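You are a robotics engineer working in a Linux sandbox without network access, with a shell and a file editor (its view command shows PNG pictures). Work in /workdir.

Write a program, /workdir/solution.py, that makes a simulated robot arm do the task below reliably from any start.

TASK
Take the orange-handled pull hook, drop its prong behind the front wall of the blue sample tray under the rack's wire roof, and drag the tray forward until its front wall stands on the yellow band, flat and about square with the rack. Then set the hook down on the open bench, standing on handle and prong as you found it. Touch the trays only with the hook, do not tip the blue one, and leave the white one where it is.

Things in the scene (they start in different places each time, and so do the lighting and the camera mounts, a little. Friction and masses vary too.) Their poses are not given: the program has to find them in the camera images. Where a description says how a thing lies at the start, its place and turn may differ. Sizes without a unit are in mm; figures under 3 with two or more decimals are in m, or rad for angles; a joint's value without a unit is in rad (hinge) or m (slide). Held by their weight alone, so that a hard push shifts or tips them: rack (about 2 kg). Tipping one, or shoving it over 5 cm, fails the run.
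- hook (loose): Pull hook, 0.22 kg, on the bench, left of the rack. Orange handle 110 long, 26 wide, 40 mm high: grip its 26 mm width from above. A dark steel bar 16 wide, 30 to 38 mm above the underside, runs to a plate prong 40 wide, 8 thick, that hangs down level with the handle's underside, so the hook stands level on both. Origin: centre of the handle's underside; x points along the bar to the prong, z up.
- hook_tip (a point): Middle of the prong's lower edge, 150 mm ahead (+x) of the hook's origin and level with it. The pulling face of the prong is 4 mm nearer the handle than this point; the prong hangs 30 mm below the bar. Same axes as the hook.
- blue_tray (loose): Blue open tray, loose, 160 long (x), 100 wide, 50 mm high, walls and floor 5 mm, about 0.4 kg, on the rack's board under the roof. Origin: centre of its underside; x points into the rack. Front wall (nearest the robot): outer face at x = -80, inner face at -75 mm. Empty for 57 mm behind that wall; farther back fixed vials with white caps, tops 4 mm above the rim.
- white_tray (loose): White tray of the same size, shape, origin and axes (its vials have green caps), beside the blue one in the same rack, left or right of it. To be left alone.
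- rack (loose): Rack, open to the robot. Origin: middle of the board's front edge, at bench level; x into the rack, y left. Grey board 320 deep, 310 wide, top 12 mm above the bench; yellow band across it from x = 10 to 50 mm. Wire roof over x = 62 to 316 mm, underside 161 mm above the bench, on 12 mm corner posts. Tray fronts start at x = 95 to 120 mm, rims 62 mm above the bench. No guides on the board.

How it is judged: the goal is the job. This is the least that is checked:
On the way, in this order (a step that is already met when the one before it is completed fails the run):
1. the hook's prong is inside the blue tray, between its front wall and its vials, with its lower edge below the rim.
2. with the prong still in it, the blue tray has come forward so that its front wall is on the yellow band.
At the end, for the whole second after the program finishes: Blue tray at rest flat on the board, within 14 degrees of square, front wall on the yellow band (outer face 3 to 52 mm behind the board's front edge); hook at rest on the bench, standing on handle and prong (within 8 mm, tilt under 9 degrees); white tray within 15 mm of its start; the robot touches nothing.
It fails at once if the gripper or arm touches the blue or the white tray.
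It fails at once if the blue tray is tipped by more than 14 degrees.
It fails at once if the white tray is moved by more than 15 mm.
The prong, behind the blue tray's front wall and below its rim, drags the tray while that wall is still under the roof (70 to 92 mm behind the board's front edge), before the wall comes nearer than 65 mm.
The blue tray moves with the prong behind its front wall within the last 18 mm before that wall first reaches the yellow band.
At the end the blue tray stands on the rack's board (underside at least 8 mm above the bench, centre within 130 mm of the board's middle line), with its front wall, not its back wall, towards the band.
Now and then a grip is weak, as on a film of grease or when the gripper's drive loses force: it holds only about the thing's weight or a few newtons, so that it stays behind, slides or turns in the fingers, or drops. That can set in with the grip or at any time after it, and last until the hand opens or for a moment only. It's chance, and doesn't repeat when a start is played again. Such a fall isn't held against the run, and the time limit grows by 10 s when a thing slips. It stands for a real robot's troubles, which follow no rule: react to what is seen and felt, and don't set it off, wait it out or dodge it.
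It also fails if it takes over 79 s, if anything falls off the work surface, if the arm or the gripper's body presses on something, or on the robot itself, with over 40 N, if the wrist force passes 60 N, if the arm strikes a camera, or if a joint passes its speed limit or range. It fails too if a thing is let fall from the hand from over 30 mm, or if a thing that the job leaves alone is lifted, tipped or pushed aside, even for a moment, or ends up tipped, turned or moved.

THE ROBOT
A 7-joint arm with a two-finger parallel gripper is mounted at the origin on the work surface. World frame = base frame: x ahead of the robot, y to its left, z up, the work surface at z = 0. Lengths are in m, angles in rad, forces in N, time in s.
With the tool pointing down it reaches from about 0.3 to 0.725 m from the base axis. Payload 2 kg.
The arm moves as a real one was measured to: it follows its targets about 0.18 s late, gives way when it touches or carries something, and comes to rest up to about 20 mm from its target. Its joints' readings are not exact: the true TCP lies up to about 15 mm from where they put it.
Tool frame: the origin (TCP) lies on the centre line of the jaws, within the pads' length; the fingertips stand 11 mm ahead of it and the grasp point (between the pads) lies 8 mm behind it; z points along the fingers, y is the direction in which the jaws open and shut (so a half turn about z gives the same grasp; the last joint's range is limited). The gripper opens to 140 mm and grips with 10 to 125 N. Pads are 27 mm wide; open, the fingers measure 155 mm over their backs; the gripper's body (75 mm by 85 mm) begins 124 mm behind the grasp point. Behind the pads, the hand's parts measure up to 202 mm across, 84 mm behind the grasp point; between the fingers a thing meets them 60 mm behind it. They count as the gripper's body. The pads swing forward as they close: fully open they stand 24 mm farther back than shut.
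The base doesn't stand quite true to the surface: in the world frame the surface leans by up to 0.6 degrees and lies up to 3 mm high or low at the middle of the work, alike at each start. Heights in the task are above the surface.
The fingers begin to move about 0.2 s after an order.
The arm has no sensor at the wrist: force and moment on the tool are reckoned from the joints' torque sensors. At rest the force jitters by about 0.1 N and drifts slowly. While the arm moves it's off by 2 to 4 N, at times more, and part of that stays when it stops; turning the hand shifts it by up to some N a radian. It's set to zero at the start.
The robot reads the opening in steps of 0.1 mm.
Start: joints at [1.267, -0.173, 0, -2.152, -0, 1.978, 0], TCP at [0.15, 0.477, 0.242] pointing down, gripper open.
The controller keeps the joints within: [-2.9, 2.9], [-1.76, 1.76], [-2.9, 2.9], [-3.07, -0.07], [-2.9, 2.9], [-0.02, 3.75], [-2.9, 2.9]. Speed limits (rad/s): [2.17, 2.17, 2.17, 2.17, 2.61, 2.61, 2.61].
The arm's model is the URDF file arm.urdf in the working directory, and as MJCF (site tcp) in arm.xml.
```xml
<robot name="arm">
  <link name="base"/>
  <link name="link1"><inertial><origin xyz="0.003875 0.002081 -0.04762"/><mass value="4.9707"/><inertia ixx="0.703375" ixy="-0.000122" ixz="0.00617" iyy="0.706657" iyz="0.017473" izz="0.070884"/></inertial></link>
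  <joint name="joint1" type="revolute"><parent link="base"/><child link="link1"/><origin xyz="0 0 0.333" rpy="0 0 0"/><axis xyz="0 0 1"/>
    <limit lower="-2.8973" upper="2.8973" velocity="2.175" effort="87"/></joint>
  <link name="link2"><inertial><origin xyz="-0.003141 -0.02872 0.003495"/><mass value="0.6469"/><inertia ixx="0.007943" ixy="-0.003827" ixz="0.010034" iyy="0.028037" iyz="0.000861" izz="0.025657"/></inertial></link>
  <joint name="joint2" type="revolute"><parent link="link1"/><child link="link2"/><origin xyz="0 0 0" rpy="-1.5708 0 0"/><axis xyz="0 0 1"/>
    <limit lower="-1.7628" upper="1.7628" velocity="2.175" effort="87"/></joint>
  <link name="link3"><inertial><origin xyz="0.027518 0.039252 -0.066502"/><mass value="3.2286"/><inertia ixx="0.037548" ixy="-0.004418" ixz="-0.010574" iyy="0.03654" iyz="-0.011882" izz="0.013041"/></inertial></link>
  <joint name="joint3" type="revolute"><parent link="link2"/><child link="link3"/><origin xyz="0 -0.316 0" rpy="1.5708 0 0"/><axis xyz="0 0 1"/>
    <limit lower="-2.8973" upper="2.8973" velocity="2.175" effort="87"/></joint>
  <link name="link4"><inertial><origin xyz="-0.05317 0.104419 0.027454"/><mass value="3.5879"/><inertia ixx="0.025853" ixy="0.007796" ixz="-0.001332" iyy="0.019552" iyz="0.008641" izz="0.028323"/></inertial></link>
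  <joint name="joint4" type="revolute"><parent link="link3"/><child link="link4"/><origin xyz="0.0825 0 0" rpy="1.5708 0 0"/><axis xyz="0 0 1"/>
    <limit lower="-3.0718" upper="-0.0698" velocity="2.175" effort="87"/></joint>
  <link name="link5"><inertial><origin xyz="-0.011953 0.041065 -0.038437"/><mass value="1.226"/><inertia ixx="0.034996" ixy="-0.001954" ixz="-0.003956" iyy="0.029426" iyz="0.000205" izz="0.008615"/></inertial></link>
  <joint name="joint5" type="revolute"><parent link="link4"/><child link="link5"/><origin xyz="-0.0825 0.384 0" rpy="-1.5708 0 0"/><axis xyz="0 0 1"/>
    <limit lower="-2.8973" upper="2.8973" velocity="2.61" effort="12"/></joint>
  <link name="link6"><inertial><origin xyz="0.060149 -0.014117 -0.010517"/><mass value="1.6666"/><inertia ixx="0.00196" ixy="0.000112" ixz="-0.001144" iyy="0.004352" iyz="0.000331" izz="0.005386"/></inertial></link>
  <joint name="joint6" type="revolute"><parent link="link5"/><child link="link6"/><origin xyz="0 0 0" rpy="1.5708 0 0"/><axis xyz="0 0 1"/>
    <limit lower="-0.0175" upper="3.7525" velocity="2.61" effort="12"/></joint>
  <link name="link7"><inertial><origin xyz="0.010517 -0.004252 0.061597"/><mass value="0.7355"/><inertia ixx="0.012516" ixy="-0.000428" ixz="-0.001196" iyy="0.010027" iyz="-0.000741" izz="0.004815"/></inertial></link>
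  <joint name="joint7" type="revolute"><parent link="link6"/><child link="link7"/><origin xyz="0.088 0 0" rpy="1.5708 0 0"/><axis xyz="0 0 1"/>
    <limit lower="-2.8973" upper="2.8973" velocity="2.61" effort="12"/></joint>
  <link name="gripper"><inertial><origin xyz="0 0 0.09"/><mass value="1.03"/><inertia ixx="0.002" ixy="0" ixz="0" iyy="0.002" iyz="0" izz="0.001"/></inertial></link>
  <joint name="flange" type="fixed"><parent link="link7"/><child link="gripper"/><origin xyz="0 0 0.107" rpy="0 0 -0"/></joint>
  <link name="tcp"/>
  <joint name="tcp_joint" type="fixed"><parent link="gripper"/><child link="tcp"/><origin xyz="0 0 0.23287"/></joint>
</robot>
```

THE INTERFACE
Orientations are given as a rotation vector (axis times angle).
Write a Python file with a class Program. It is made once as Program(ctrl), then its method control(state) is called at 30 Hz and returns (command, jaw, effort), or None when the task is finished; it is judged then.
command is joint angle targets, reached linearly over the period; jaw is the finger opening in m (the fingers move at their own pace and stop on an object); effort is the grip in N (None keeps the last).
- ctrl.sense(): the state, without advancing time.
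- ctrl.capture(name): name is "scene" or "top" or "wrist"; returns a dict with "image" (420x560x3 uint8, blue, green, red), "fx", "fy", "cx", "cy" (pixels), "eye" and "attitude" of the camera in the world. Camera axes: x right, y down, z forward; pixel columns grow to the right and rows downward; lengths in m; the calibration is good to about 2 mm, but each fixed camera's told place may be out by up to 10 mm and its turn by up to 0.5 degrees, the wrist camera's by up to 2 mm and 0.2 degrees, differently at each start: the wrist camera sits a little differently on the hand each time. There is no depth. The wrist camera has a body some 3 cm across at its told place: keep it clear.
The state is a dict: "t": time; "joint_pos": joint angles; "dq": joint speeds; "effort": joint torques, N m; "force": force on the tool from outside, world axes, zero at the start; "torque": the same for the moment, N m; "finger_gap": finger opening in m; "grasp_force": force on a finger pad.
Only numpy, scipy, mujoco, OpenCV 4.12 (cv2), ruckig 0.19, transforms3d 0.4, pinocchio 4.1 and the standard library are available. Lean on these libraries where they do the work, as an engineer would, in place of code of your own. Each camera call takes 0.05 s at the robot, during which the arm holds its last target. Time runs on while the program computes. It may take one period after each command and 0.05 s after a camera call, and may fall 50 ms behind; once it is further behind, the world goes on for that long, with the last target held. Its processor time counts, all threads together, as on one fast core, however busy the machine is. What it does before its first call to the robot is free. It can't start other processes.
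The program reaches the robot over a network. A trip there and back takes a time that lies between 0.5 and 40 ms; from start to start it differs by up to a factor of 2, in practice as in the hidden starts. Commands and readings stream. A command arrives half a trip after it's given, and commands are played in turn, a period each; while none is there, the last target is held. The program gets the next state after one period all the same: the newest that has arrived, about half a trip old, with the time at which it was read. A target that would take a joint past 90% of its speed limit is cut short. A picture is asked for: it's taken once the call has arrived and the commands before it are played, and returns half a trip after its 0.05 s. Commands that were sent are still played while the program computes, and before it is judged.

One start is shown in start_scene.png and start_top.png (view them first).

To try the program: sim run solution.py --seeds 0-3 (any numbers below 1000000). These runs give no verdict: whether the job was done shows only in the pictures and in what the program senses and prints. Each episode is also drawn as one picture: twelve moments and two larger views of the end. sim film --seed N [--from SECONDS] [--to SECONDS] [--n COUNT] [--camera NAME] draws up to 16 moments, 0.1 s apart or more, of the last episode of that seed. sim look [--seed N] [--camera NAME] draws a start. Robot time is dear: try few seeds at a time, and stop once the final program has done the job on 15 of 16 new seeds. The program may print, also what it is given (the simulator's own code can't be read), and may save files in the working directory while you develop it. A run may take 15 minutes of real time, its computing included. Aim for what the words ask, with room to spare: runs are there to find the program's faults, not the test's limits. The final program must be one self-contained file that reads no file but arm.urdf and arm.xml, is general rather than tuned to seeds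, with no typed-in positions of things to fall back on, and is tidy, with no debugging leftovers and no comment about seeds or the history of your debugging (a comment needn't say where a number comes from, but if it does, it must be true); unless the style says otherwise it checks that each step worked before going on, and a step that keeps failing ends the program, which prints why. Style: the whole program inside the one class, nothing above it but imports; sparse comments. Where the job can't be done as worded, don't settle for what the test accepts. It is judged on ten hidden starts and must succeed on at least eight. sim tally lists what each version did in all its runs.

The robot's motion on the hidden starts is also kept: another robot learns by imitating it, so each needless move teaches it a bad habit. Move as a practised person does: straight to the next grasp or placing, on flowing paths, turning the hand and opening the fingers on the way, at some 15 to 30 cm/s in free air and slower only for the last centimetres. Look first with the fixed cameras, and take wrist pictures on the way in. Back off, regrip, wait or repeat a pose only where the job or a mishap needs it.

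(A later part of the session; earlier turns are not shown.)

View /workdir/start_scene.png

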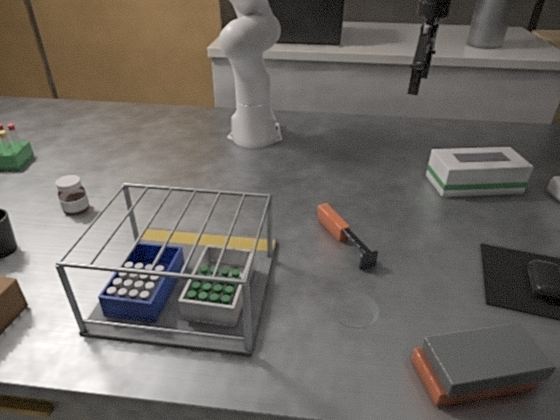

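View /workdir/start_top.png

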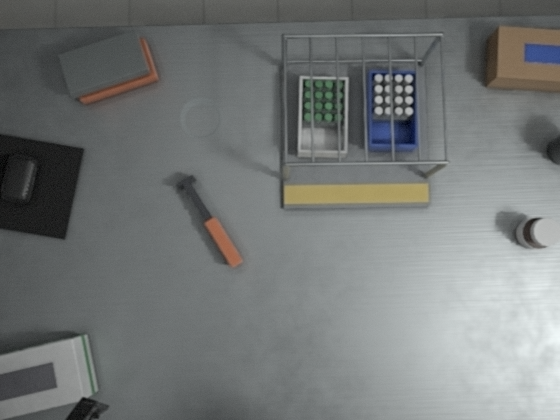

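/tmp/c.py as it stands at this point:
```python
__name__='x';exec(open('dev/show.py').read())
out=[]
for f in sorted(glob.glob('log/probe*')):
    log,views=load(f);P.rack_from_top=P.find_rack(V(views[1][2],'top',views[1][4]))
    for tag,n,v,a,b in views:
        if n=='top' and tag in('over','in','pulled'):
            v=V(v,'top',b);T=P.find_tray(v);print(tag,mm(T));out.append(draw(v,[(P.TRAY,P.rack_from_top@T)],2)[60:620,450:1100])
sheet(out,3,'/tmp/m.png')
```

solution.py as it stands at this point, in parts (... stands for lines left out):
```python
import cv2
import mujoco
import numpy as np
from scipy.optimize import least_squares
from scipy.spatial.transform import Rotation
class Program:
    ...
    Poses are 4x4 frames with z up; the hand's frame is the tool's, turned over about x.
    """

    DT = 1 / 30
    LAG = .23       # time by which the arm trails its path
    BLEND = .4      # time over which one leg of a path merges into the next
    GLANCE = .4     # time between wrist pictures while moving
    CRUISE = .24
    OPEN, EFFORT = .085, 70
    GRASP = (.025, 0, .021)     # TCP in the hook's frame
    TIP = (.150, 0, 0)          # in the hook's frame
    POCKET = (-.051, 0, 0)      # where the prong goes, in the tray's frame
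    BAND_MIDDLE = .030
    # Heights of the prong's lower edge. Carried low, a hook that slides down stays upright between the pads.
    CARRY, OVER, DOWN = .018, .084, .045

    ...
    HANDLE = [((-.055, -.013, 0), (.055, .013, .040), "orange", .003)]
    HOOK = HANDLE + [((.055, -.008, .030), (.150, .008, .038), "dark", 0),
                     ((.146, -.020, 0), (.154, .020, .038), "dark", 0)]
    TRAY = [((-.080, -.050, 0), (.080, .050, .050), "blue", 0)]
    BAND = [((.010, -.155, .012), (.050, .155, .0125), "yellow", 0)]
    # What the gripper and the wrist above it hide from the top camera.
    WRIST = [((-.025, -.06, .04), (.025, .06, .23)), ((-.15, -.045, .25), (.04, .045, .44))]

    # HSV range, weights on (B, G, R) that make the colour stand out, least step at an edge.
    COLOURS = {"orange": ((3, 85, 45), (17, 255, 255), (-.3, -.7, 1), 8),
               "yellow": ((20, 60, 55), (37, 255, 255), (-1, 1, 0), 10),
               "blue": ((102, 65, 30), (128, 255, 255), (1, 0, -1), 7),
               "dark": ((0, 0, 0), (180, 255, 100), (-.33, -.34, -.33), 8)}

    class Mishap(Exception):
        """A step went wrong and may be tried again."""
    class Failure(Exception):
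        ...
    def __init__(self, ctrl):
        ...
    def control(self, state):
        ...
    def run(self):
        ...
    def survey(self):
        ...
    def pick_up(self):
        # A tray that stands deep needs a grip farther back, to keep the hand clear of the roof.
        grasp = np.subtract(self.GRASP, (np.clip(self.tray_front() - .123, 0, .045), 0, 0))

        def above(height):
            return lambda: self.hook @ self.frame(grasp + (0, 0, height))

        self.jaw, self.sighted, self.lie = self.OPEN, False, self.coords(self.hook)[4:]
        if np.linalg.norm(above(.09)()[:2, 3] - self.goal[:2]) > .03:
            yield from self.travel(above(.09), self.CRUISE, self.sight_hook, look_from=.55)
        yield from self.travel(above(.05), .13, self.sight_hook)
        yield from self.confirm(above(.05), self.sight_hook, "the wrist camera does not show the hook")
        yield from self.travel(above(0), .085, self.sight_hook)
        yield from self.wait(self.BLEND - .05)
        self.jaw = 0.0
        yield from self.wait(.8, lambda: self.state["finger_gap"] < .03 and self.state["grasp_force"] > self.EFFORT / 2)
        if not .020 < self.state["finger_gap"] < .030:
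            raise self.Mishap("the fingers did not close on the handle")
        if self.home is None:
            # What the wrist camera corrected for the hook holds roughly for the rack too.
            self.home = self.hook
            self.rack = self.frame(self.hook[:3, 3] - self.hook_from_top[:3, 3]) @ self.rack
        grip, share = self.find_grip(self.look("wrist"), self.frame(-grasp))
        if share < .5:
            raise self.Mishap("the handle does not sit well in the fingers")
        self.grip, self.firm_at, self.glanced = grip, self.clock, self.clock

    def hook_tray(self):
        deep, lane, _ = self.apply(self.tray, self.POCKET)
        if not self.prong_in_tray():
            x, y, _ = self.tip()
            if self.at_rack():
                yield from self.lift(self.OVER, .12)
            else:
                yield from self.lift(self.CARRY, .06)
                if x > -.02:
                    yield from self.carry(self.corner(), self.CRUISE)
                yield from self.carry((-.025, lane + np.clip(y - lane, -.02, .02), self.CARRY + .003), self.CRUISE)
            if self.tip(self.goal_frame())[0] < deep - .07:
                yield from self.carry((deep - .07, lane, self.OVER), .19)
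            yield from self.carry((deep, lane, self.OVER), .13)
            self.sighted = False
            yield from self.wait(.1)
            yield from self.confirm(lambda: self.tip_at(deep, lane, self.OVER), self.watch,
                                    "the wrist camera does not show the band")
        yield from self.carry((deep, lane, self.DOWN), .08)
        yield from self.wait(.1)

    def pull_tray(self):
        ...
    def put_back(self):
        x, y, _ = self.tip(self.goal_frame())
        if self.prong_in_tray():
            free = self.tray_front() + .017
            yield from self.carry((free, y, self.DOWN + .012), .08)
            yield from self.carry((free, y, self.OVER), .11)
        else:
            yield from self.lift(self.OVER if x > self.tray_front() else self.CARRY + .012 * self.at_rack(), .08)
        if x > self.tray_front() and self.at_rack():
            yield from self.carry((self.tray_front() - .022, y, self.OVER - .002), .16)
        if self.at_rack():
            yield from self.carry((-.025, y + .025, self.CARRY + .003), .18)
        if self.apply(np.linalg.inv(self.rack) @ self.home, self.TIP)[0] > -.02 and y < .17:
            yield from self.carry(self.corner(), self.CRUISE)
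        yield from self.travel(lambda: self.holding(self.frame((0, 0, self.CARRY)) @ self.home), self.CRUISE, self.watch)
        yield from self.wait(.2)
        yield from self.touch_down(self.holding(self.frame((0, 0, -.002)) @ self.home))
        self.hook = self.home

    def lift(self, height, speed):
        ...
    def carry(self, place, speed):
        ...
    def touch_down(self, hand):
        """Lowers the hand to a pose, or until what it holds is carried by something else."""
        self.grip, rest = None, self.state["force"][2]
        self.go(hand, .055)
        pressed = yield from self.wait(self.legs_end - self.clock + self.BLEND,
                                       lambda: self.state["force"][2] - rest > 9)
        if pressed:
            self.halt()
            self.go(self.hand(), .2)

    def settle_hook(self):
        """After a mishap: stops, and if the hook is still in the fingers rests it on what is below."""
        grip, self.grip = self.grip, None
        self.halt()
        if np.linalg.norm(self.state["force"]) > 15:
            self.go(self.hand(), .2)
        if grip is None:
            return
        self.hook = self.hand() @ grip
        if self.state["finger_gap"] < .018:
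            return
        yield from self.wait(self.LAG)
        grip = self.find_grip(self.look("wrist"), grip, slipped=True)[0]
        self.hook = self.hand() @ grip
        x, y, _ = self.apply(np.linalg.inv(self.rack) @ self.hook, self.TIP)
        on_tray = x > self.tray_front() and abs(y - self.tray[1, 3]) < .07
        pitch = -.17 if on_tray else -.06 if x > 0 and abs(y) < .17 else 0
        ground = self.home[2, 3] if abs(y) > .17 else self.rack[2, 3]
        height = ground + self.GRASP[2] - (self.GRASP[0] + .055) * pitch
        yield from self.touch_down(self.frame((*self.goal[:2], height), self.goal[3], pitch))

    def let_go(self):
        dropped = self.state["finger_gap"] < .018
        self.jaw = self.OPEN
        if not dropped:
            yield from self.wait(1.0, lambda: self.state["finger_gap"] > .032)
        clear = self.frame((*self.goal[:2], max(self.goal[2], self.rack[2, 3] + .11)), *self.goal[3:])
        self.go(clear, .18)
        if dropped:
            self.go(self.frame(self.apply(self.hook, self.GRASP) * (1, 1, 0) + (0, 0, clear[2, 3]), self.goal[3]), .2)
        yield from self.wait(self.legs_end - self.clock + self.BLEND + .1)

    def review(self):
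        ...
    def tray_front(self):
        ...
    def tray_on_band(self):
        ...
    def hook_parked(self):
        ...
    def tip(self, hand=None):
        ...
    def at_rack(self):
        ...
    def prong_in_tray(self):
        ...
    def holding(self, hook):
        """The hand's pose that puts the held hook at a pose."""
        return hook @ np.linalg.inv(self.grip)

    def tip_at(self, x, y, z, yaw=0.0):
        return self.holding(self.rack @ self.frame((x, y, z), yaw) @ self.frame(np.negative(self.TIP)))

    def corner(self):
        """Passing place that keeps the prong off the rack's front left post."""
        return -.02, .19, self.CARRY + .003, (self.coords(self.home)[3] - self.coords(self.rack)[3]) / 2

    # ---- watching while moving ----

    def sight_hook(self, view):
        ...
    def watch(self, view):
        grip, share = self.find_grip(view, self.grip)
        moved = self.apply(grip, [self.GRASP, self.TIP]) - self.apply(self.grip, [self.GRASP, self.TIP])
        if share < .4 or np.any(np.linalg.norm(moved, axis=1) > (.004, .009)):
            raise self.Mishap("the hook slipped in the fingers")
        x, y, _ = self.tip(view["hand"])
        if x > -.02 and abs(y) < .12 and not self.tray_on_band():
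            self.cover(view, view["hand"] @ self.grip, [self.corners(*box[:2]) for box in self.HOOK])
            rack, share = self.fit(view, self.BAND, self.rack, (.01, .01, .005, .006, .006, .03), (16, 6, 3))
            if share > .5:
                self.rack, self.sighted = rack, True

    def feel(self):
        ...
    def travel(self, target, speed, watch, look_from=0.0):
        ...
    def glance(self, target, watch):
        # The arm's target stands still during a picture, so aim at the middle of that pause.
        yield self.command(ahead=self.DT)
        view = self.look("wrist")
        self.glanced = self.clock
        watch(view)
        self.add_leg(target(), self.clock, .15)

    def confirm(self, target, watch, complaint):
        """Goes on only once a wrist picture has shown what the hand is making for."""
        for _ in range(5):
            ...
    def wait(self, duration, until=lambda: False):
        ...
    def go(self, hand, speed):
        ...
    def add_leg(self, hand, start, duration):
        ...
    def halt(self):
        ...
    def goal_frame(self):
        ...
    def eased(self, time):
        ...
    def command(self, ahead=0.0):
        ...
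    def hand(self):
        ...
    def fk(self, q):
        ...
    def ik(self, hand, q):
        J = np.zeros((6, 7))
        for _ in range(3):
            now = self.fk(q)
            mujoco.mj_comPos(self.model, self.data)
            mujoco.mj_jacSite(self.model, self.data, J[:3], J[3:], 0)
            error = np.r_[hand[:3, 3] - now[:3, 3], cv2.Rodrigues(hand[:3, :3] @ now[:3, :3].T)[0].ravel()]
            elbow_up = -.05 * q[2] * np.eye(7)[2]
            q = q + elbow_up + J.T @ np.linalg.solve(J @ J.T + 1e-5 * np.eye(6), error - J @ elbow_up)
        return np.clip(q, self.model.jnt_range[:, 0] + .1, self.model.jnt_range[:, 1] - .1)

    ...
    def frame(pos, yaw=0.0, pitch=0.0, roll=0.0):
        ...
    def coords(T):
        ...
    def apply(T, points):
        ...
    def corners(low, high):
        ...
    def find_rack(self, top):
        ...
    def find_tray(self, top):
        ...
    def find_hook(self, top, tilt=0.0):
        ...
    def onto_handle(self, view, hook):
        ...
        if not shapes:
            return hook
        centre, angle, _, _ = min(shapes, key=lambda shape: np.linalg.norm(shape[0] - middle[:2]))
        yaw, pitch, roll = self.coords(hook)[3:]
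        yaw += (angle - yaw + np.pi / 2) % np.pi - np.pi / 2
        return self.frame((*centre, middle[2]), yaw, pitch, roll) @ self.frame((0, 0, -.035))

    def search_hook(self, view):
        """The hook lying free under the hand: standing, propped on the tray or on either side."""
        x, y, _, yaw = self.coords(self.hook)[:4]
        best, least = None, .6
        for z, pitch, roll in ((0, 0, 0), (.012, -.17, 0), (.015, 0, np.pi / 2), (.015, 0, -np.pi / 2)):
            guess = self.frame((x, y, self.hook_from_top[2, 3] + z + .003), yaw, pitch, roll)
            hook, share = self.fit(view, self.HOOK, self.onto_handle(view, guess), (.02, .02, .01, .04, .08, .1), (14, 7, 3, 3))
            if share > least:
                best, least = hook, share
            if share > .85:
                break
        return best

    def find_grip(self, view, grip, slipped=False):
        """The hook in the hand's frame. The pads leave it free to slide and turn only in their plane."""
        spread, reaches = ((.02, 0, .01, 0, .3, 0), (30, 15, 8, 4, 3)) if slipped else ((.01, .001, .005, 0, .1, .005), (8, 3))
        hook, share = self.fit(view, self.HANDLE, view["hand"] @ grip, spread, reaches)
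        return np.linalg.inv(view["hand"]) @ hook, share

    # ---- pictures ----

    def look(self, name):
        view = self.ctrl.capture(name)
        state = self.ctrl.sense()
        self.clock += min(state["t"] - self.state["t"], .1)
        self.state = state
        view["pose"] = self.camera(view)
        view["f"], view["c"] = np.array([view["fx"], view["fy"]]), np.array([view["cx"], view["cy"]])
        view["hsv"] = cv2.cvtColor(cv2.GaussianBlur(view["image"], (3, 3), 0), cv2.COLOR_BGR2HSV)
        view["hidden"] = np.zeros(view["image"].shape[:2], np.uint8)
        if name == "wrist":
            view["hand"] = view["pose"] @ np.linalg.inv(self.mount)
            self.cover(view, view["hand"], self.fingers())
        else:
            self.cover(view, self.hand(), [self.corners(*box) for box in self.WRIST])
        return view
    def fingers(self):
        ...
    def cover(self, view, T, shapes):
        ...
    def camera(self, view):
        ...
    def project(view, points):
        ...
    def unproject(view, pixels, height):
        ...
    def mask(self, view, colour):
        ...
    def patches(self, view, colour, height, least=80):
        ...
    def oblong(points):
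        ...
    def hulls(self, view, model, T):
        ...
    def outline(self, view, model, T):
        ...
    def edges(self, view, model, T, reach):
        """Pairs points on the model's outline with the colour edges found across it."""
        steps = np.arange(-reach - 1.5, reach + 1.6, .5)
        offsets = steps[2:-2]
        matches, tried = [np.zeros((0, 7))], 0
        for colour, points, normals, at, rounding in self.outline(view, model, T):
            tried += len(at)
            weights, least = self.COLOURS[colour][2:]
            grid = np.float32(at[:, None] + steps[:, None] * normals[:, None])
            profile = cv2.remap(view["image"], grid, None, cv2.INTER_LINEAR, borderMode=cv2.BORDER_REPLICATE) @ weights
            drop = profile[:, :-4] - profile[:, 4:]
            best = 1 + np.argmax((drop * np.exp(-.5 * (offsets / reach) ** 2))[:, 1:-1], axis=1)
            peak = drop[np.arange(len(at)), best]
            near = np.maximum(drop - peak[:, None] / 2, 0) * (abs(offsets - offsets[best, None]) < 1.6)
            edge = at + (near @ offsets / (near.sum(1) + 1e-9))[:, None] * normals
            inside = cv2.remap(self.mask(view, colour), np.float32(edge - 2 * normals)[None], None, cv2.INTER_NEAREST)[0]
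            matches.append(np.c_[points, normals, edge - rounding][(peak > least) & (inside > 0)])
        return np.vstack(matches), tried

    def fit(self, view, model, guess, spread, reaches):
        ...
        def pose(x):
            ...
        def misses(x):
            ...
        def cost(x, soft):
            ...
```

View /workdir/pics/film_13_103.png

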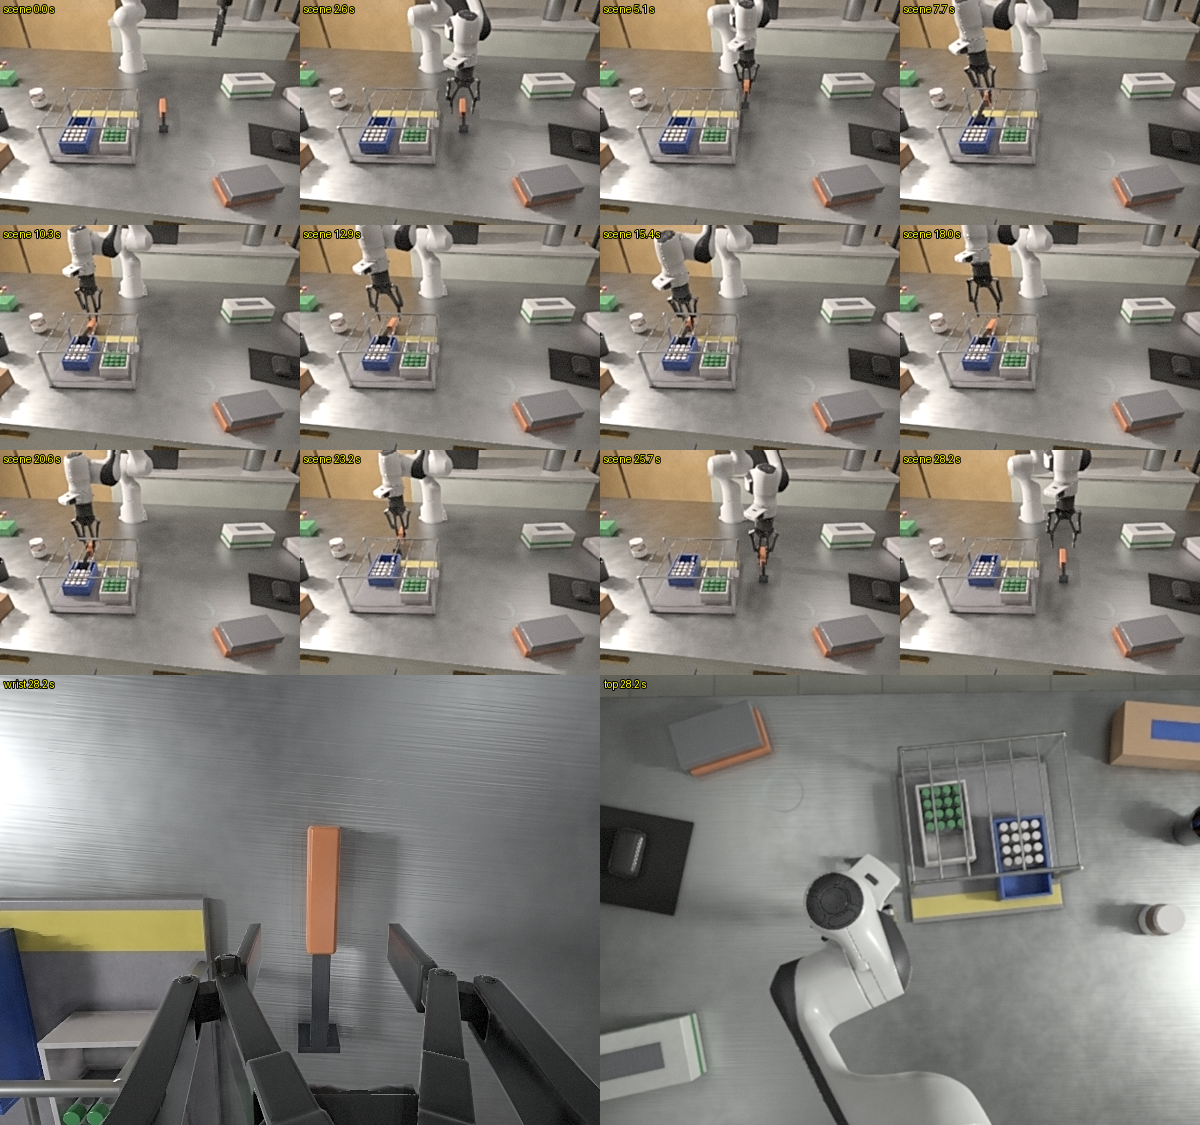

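```bash
cd /workdir; cat > /tmp/c.py <<'E'
__name__='x';exec(open('dev/show.py').read())
out=[]
for f,ks in(('log/run_1799220820434650299.pkl',(12,18,19,20,21)),('log/run_1799220823234886991.pkl',(17,22,23,25)),('log/run_1799220822100061280.pkl',(17,21,26))):
    L,VV,ev=load(f)
    for k in ks:
        n,raw,st=VV[k];v=V(raw,n,st);e=max([e for e in ev if e[2]==k and e[1][0]=='H'],key=lambda e:e[4])
        im=draw(v,[(P.HOOK,e[3])],2)[120:840,440:800].copy();cv2.putText(im,f'{k} {mm(e[3])[4]}',(5,20),0,.7,(0,255,255),2);out.append(im)
sheet(out,6,'/tmp/m.png')
E
python /tmp/c.py
```

View /tmp/m.png

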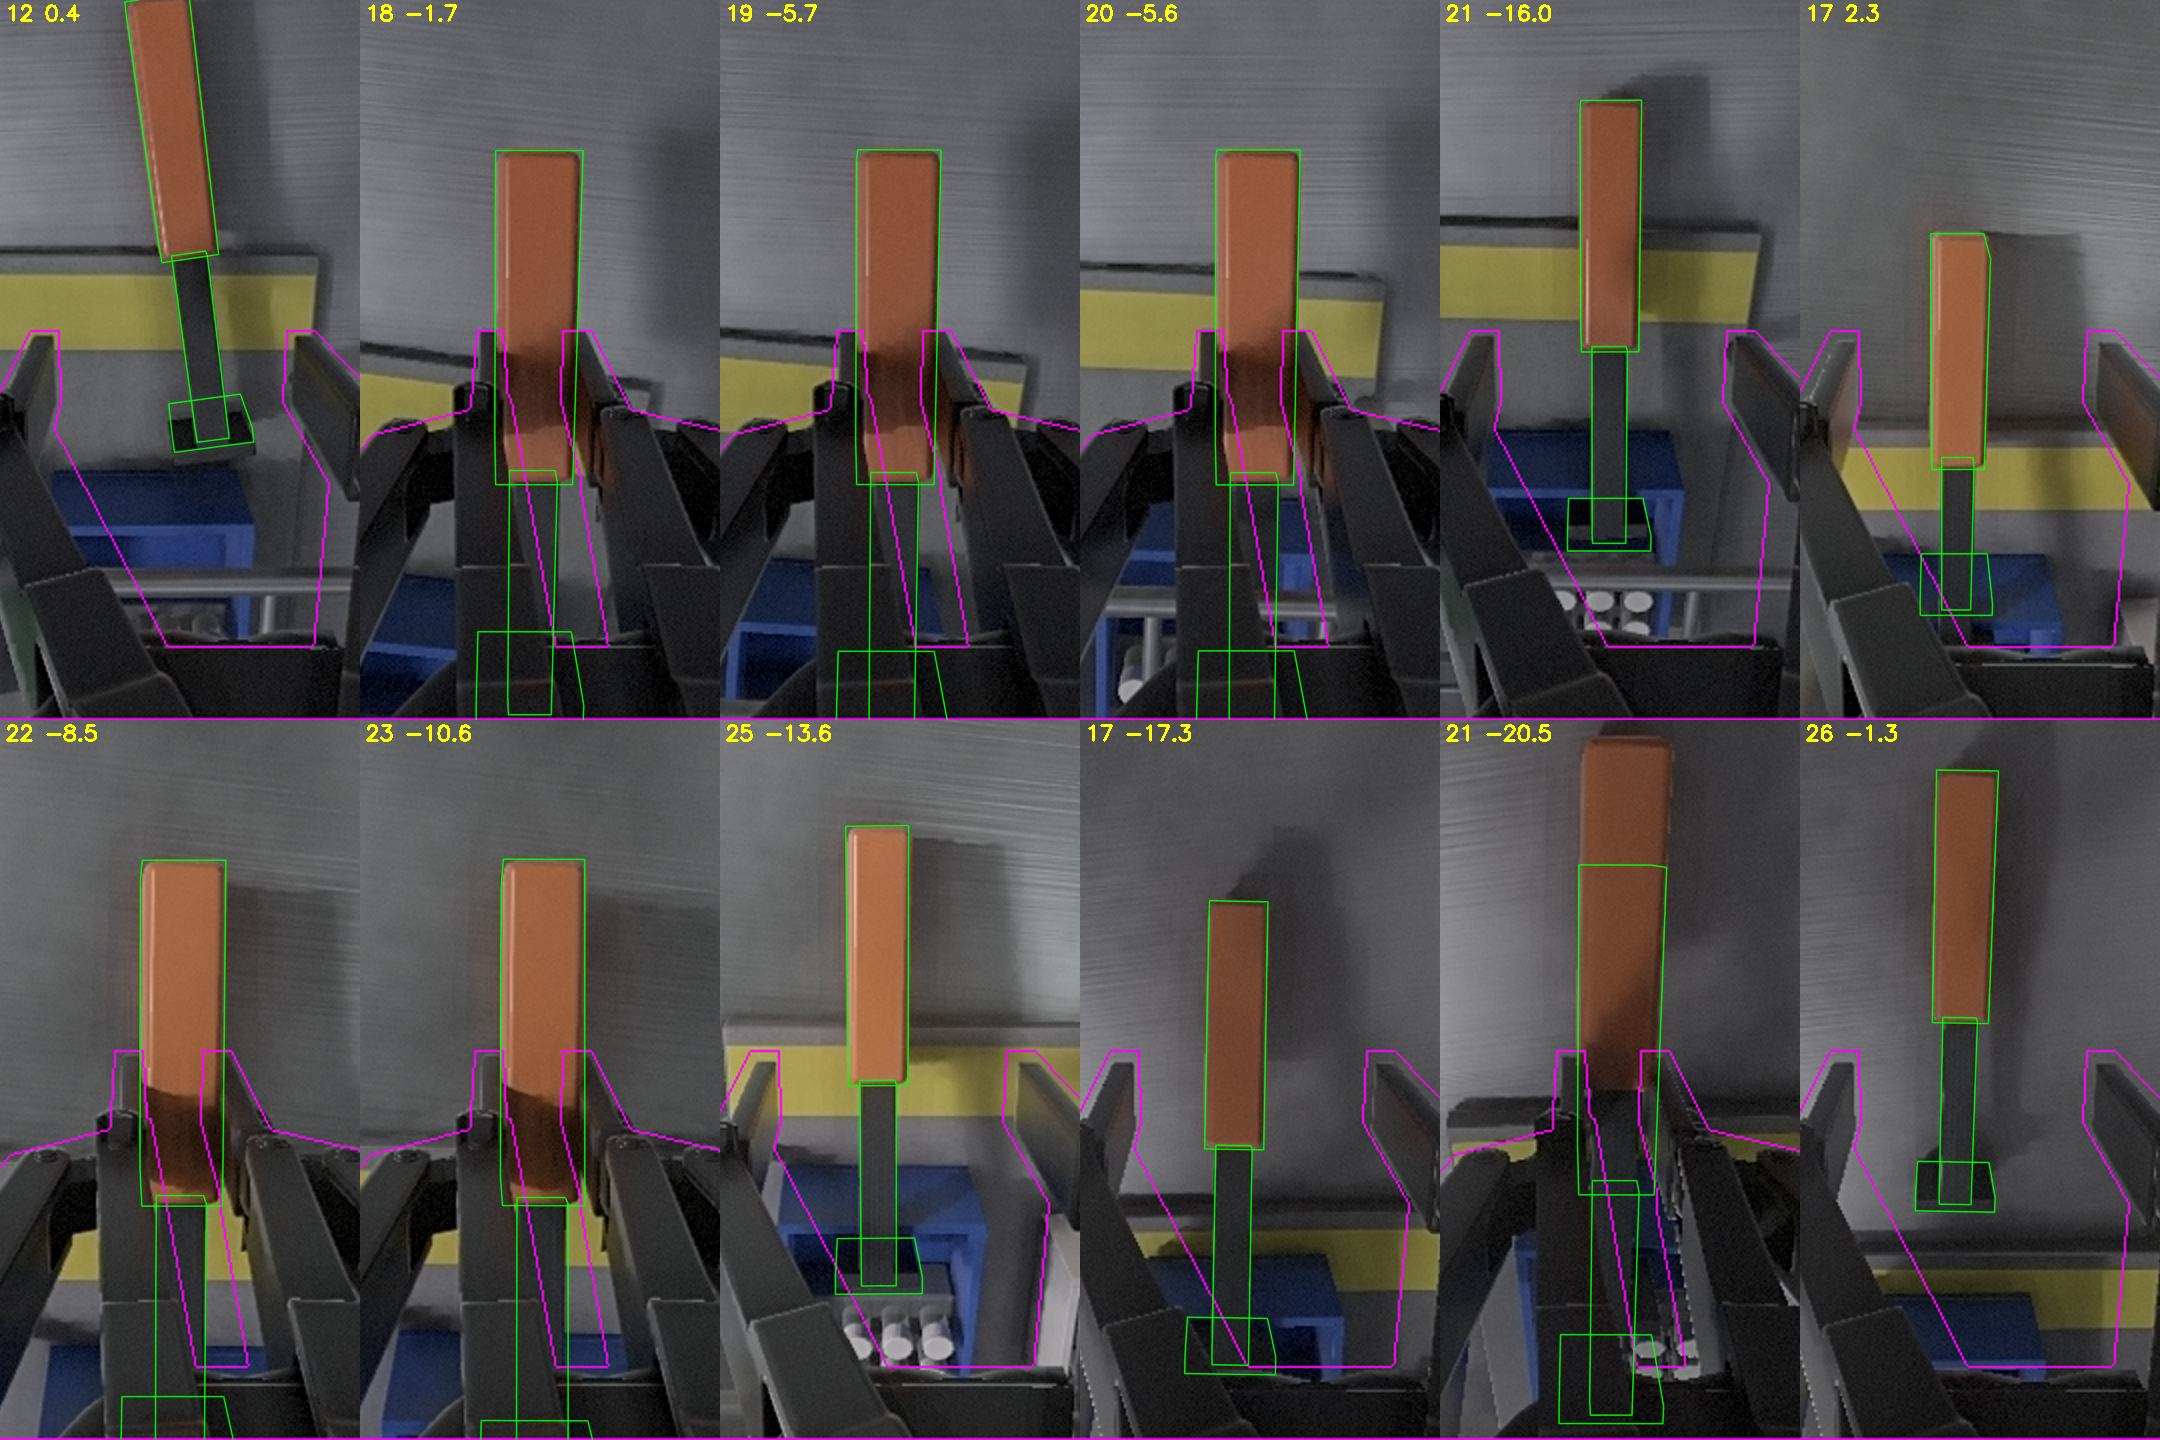

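```bash
cd /workdir; cat > /tmp/c.py <<'E'
__name__='x';exec(open('dev/show.py').read())
P.model.jnt_range[3,0]=-4
for r in(.29,.31,.34,.37,.40,.45):
    o=[]
    for p in(0,-.06,-.12,-.175,-.3):
        q=np.array([0,0,0,-2.5,0,2.5,0.])
        for _ in range(8):q=P.ik(P.frame((r,0,.035),0,p),q)
        o.append(q[[3,5]].round(2))
    print(r,*o)
import solution,inspect,textwrap
src=textwrap.dedent(inspect.getsource(Program.edges))
alt=src.replace("profile = cv2.remap(view[\"image\"], grid, None, cv2.INTER_LINEAR, borderMode=cv2.BORDER_REPLICATE) @ weights","strip = cv2.remap(view['image'], grid, None, cv2.INTER_LINEAR, borderMode=cv2.BORDER_REPLICATE); profile = strip @ weights\n        if colour!='dark': profile=profile*(100+C)/(strip.mean(2)+C)")
assert alt!=src
for C in(None,60,15):
    if C: ns={'np':np,'cv2':cv2,'C':C};exec(alt,ns);Program.edges=ns['edges']
    print('C',C)
    for f in sorted(glob.glob('log/run*')):
        L,VV,ev=load(f);G=[];px=[]
        for t,nm,k,T,sh,H in ev:
            if nm=='HANDLE':
                n,raw,st=VV[k];v=V(raw,n,st);g0=np.linalg.inv(H)@T
                if G and (t-tl>2.5 and len(G)<3 or sh<.9):continue
                if G and t-tl>2.5: 
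                    if len(G)>6:break
                    G=[];px=[]
                g,s=P.find_grip(v,G[0] if G else g0);G.append(g);tl=t;px.append(P.project(v,P.apply(v['hand']@g,[(-.052,0,.037),(.052,0,.037)]))[:,1])
        A=np.array([mm(g) for g in G]);print('  ',len(A),'mean',A.mean(0)[[0,2,4]].round(1),'ptp',np.ptp(A,axis=0)[[0,2,4]].round(1),'px',np.ptp(px,axis=0).round(1))
E
python /tmp/c.py
```

```text
0.29 [-3.06  2.56] [-3.12  2.62] [-3.18  2.68] [-3.24  2.74] [-3.38  2.86]
0.31 [-3.    2.58] [-3.06  2.65] [-3.12  2.72] [-3.18  2.78] [-3.31  2.95]
0.34 [-2.91  2.59] [-2.97  2.67] [-3.03  2.75] [-3.09  2.83] [-3.21  3.02]
0.37 [-2.81  2.59] [-2.88  2.68] [-2.94  2.76] [-3.    2.84] [-3.12  3.05]
0.4 [-2.72  2.58] [-2.79  2.67] [-2.85  2.76] [-2.91  2.85] [-3.03  3.06]
0.45 [-2.56  2.56] [-2.63  2.65] [-2.69  2.74] [-2.75  2.83] [-2.87  3.05]
C None
   14 mean [-25.2 -20.9  -0.9] ptp [0.1 0.4 0.8] px [0.8 0.3]
   13 mean [-28.6 -18.8  -0.5] ptp [0.2 0.3 0.4] px [0.5 0.3]
   10 mean [-25.2 -19.7  -0.5] ptp [0.3 0.6 0.7] px [1.2 0.3]
   8 mean [-23.8 -27.3   6.8] ptp [0.2 0.3 1.4] px [1.8 0.3]
   12 mean [-24.2 -21.5  -1.2] ptp [0.2 0.4 0.6] px [0.5 0.2]
   11 mean [-24.8 -19.1  -1.1] ptp [0.6 0.7 1.7] px [0.8 0.3]
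   10 mean [-25.2 -22.   -1.3] ptp [0.1 0.3 0.8] px [0.7 0.2]
C 60
   14 mean [-24.7 -20.7  -1.2] ptp [0.2 1.  0.5] px [0.5 0.8]
   13 mean [-24.3 -21.6  -7.4] ptp [0.6 0.8 1.2] px [0.3 0.4]
   10 mean [-24.9 -18.1  -1.3] ptp [0.3 2.2 0.6] px [0.6 1.4]
   8 mean [-23.7 -25.7   4.3] ptp [0.2 0.4 2. ] px [2.4 0.4]
   12 mean [-24.2 -19.8  -1.4] ptp [0.1 2.5 0.3] px [0.4 1.6]
   11 mean [-24.2 -20.3  -1.5] ptp [0.9 4.2 2. ] px [1.2 3.1]
   10 mean [-20.6 -25.1  -8.5] ptp [0.4 0.2 0.4] px [0.3 0.3]
C 15
   14 mean [-24.8 -19.8  -0.8] ptp [0.1 1.4 0.6] px [0.6 1. ]
   13 mean [-28.2 -16.6  -0.6] ptp [3.6 4.3 5.9] px [0.6 0.5]
   10 mean [-24.9 -17.8  -1.1] ptp [0.4 2.6 0.8] px [0.4 1.6]
   8 mean [-23.6 -25.1   2.5] ptp [0.1 0.8 2.9] px [3.5 0.4]
   12 mean [-24.2 -19.2  -1.6] ptp [0.1 0.8 0.3] px [0.4 0.5]
   11 mean [-22.2 -19.6  -4.7] ptp [5.1 5.9 8.4] px [1.3 0.3]
   10 mean [-20.1 -25.   -9.4] ptp [0.4 0.3 0.8] px [0.3 0.4]
```

```bash
cd /workdir; python - <<'E'
s=open('solution.py').read()
def between(a,b,new):
    global s
    i=s.index(a);j=s.index(b,i);s=s[:i]+new+s[j:]
def rep(a,b):
    global s
    assert s.count(a)==1,a;s=s.replace(a,b)
rep("    CRUISE = .24\n","    CRUISE = .24\n    NEAREST = .315  # least distance of the upright hand from the base, for the elbow's sake\n")
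rep("return lambda: self.hook @ self.frame(grasp + (0, 0, height))","return lambda: self.reachable(self.hook @ self.frame(grasp + (0, 0, height)))")
between('        grip, share = self.find_grip(self.look("wrist"), self.frame(-grasp))','    def hook_tray','''        view = self.look("wrist")
        grip, share = self.find_grip(view)
        self.ends = self.handle_ends(view, grip)
        if share < .5 or np.isnan(self.ends[0]) or np.any(abs(grip[:3, 3] + grasp) > (.015, .005, .009)):
            raise self.Mishap("the handle does not sit well in the fingers")
        self.grip, self.firm_at, self.glanced = grip, self.clock, self.clock

''')
rep("(-.025, lane + np.clip","(self.passing(), lane + np.clip")
rep("(-.025, y + .025,","(self.passing(), y + .025,")
rep("lambda: self.state[\"force\"][2] - rest > 9)\n        if pressed:","lambda: self.state[\"force\"][2] - rest > 8 or self.state[\"finger_gap\"] < .018)\n        if stopped:")
rep("pressed = yield","stopped = yield")
between('        self.hook = self.hand() @ grip\n        if self.state["finger_gap"] < .018:','    def let_go','''        self.hook = self.hand() @ grip
        if self.state["finger_gap"] > .018:
            pitch = self.rests(self.goal_frame() @ grip)[0]
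            rest = self.resting(self.goal_frame() @ grip, pitch)
            yield from self.touch_down(self.reachable(rest @ np.linalg.inv(grip)))

''')
between('    def corner(self)','    def watch','''    def passing(self):
        """How far into the rack's frame the prong is while it passes along the board's front edge."""
        return max(-.025, np.linalg.inv(self.rack)[0, 3] + self.NEAREST + self.TIP[0] - self.GRASP[0])

    def corner(self):
        """Passing place that keeps the prong off the rack's front left post."""
        return self.passing() + .005, .19, self.CARRY + .003, (self.coords(self.home)[3] - self.coords(self.rack)[3]) / 2

    def reachable(self, hand):
        """The same pose, leaning back towards the base no more than the elbow allows."""
        x, y, z, yaw, pitch, roll = self.coords(hand)
        return self.frame((x, y, z), yaw, max(pitch, min(-.01, 2.5 * (self.NEAREST - np.hypot(x, y)))), roll)

    def rests(self, hook):
        """Pitches at which a free hook can lie here, the likeliest first."""
        on_bench, on_board, bar_on_rim, prong_on_rim = 0, -.06, -.175, -.30
        x, y, _ = self.apply(np.linalg.inv(self.rack) @ hook, self.TIP)
        behind = x - self.tray_front()
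        if abs(y - self.tray[1, 3]) < .07 and behind > -.008:
            return [on_board, prong_on_rim] if behind < 0 else [bar_on_rim, prong_on_rim]
        return [on_board] if x > -.004 and abs(y) < .175 else [on_bench]

    def resting(self, hook, pitch):
        """The hook pitched, with the rear edge of its handle on the bench."""
        x, y, _ = self.apply(hook, (0, 0, .02))
        return self.frame((x, y, self.rack[2, 3] + .02 - .055 * pitch), self.coords(hook)[3], pitch) @ self.frame((0, 0, -.02))

    # ---- watching while moving ----

    def sight_hook(self, view):
        guess = self.frame(self.hook[:3, 3], self.coords(self.hook)[3], *self.lie)
        model = self.HOOK if self.lie[0] > -.1 else self.HOOK[:2]   # the tray hides a prong that is in it
        spread = (.015, .015, .01, .002, .004, .05)
        hook, share = self.fit(view, model, guess, spread, (8, 5, 3))
        if share < .85:
            other = self.fit(view, model, self.onto_handle(view, guess), spread, (12, 6, 3))
            hook, share = max((hook, share), other, key=lambda found: found[1])
        if share > .55:
            self.hook = hook
            self.sighted = np.linalg.norm(self.apply(hook, self.GRASP)[:2] - view["hand"][:2, 3]) < .06

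''')
between('        grip, share = self.find_grip(view, self.grip)','        x, y, _ = self.tip(view','''        moved = abs(self.handle_ends(view, self.grip) - self.ends)
        if not np.all(moved[~np.isnan(self.ends)] < 1.6):
            raise self.Mishap("the hook slipped in the fingers")
''')
between('    def search_hook','    # ---- pictures','''    def search_hook(self, view):
        """The hook lying free under the hand: standing, propped on the rack or the tray, or on a side."""
        def best(guesses, spread, reaches):
            return max((self.fit(view, self.HOOK[:2], guess, spread, reaches) for guess in guesses), key=lambda found: found[1])

        x, y, _, yaw = self.coords(self.hook)[:4]
        ground = self.rack[2, 3]
        lies = [self.frame((x, y, ground), yaw), self.frame((x, y, ground + .01), yaw, -.175)]
        lies += [self.frame((x, y, ground + .015), yaw, 0, roll) for roll in (np.pi / 2, -np.pi / 2)]
        hook, share = best([self.onto_handle(view, lie) for lie in lies], (.02, .02, .003, 0, 0, .1), (14, 7, 3))
        if share > .5 and hook[2, 2] > .8:
            # An outline says little about pitch, so take that from what the hook can be resting on.
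            pitches = self.rests(hook)
            fits = [best([self.resting(hook, pitch)], (.01, .01, 0, 0, 0, .05), (8, 5, 3)) for pitch in pitches]
            hook, share = max(fits, key=lambda found: found[1] + .1 * (found is fits[0]))
        return hook if share > .5 else None

    def find_grip(self, view):
        """The hook in the hand's frame, once the pads have centred and squared it."""
        x, _, z, _, pitch, _ = self.coords(np.linalg.inv(view["hand"]) @ self.hook)
        guess = view["hand"] @ self.frame((x, 0, z), 0, pitch)
        hook, share = self.fit(view, self.HANDLE, guess, (.01, .002, .005, 0, 0, .005), (12, 6, 3))
        return np.linalg.inv(view["hand"]) @ hook, share

    def handle_ends(self, view, grip):
        """Picture rows of the held handle's rear and front ends; a slide or a turn shifts them."""
        found, _ = self.edges(view, self.HANDLE, view["hand"] @ grip, 5)
        ends = [found[found[:, 4] * side > .9, 6] for side in (-1, 1)]
        return np.array([np.median(rows) if len(rows) > 2 else np.nan for rows in ends])

''')
rep("return np.clip(q, self.model.jnt_range[:, 0] + .1, self.model.jnt_range[:, 1] - .1)","return np.clip(q, self.model.jnt_range[:, 0] + .04, self.model.jnt_range[:, 1] - .04)")
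rep('"orange": ((3, 85, 45)','"orange": ((3, 85, 35)')
open('solution.py','w').write(s)
E
cat > /tmp/c.py <<'E'
__name__='x';exec(open('dev/show.py').read())
for f in sorted(glob.glob('log/run*')):
    L,VV,ev=load(f);g=None;tl=-9;o=[];print(f)
    for t,nm,k,T,sh,H in ev:
        if nm=='HANDLE':
            n,raw,st=VV[k];v=V(raw,n,st)
            if t-tl>2.5: g=np.linalg.inv(H)@T;e0=P.handle_ends(v,g);o.append('\n   ')
            tl=t;o.append('%.1f/%.1f'%tuple(P.handle_ends(v,g)-e0))
    print(*o)
    P.rack=[e[3] for e in ev if e[1]=='BAND'][-1];P.rack_from_top=ev[0][3]
    for i,e in enumerate(ev):
        if e[1]=='HOOK' and e[0]>5 and ev[i-1][2]!=e[2] and k and e[2]+1<len(VV) and VV[e[2]+1][0]=='top':
            n,raw,st=VV[e[2]];v=V(raw,n,st);P.tray=P.find_tray(V(VV[e[2]+1][1],'top',VV[e[2]+1][2]));P.hook=P.frame(v['hand'][:3,3],P.coords(v['hand'])[3])
            sh=[]
            def fit(*a):
                r=Program.fit(P,*a);sh.append(round(float(r[1]),2));return r
            P.fit=fit;h=P.search_hook(v);del P.fit
            print('   search',e[2],mm(h),sh,None if h is None else P.apply(np.linalg.inv(P.rack)@h,P.TIP),round(P.tray_front(),3))
E
python /tmp/c.py
```

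```text
log/run_1799220419525874167.pkl

    0.0/0.0 -0.4/0.0 -0.1/0.0 0.0/0.0 -0.0/0.0 -0.0/0.0 -0.1/0.0 -0.1/0.0 -0.1/0.1 -0.0/0.1 -0.0/0.0 -0.0/-0.0 0.0/0.1 0.0/0.1
   search 19 [392.9 319.9   3.5  20.6   0.    0. ] [0.88, 0.82, 0.27, 0.35, 0.88] [0.0244 0.4279 0.0006] 0.033
log/run_1799220419888499746.pkl

    0.0/0.0 -0.0/0.0 -0.0/0.0 0.1/0.1 0.2/0.1 0.1/0.0 0.0/0.0 -0.0/-0.0 0.1/0.1 0.1/0.0 0.1/0.0 0.1/0.1 0.1/0.0
   search 19 [513.6 256.2   8.1  10.    0.    0. ] [0.83, 0.8, 0.12, 0.33, 0.84] [0.1418 0.3984 0.0006] 0.032
log/run_1799220420905862814.pkl

    0.0/0.0 0.0/-0.0 0.2/-0.0 0.2/-0.1 0.2/-0.0 0.1/-0.1 0.2/-0.1 0.1/0.0 0.1/-0.1 0.2/-0.0
   search 16 [387.8 196.3   6.4  25.6   0.    0. ] [0.89, 0.84, 0.22, 0.53, 0.87] [-0.0581  0.2964  0.001 ] 0.033
log/run_1799220820434650299.pkl

    0.0/0.0 0.1/-0.0 0.1/0.0 0.5/0.2 0.6/0.1 nan/nan nan/nan 
    0.0/0.0 0.1/-0.0 -0.0/0.1 -0.0/0.2 -0.0/0.1 
    0.0/0.0 -0.1/-0.0 -0.2/0.2 -0.1/-0.0 0.1/0.2 0.1/0.3 -0.2/0.0 -0.2/0.1
   search 12 [481.4 114.    8.1   7.2  -3.4   0. ] [0.92, 0.87, 0.34, 0.5, 0.88] [0.0904 0.099  0.0118] 0.124
   search 21 [534.7 111.6  14.4   0.8 -10.    0.1] [0.79, 0.78, 0.42, 0.4, 0.78, 0.67] [0.1434 0.0812 0.0347] 0.124
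   search 34 [477.4 317.    4.8  33.1   0.    0. ] [0.86, 0.76, 0.19, 0.32, 0.82] [0.0578 0.3646 0.0002] 0.025
log/run_1799220821684002212.pkl

    0.0/0.0 -0.0/-0.0 -0.0/-0.0 0.1/0.1 nan/nan nan/nan 
    0.0/0.0 -0.1/0.0 -0.0/0.0 -0.4/0.1 -0.4/-0.0 -0.3/-0.1 -0.1/-0.1 -0.1/0.0 -0.4/0.0 -0.4/-0.0 -0.4/0.0 -0.6/-0.0
   search 11 [320.8  61.1   6.9   4.4   0.    0. ] [0.83, 0.81, 0.38, 0.45, 0.82] [-0.0125  0.1142  0.0004] 0.114
   search 28 [424.2 308.9   6.9  18.7   0.    0. ] [0.87, 0.83, 0.23, 0.43, 0.86] [0.0918 0.3957 0.0009] 0.028
log/run_1799220822100061280.pkl

    0.0/0.0 0.0/0.0 0.1/0.1 0.1/0.1 0.1/0.1 0.6/0.1 0.6/0.1 0.6/0.1 0.6/0.1 0.5/0.1 0.1/0.1 
    nan/nan nan/nan nan/nan nan/nan nan/nan
   search 17 [379.3 -53.7  17.   -6.3 -10.    0. ] [0.64, 0.79, 0.21, 0.37, 0.71, 0.77] [ 0.0378 -0.0755  0.0357] 0.028
   search 26 [295.7 -35.8   6.9  -5.6   0.    0. ] [0.81, 0.77, 0.36, 0.46, 0.81] [-0.0449 -0.0631 -0.0001] 0.028
log/run_1799220823234886991.pkl

    0.0/0.0 -0.0/0.0 -0.0/-0.0 0.0/0.0 0.0/0.0 0.0/0.0 0.0/-0.0 0.0/-0.0 -0.1/0.0 -0.0/0.0 nan/nan 
    0.0/0.0 -0.3/-0.1 -0.2/-0.1 
    0.0/0.0 -0.1/0.0 -0.0/-0.1 -0.1/-0.1 -0.0/-0.1 -0.0/-0.1 0.0/-0.0 -0.1/-0.1 -0.0/0.0 -0.0/0.0
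   search 17 [ 453.2 -129.5   14.     6.6  -10.     0.1] [0.89, 0.88, 0.2, 0.44, 0.88, 0.83] [ 0.0943 -0.0799  0.0347] 0.083
   search 25 [ 466.9 -129.4   14.6    7.6  -10.     0. ] [0.81, 0.78, 0.3, 0.45, 0.8, 0.72] [ 0.1079 -0.0787  0.0351] 0.083
   search 40 [468.3 218.6   4.7   5.8   0.    0. ] [0.9, 0.87, 0.21, 0.48, 0.9] [0.1507 0.2623 0.0006] 0.028
```

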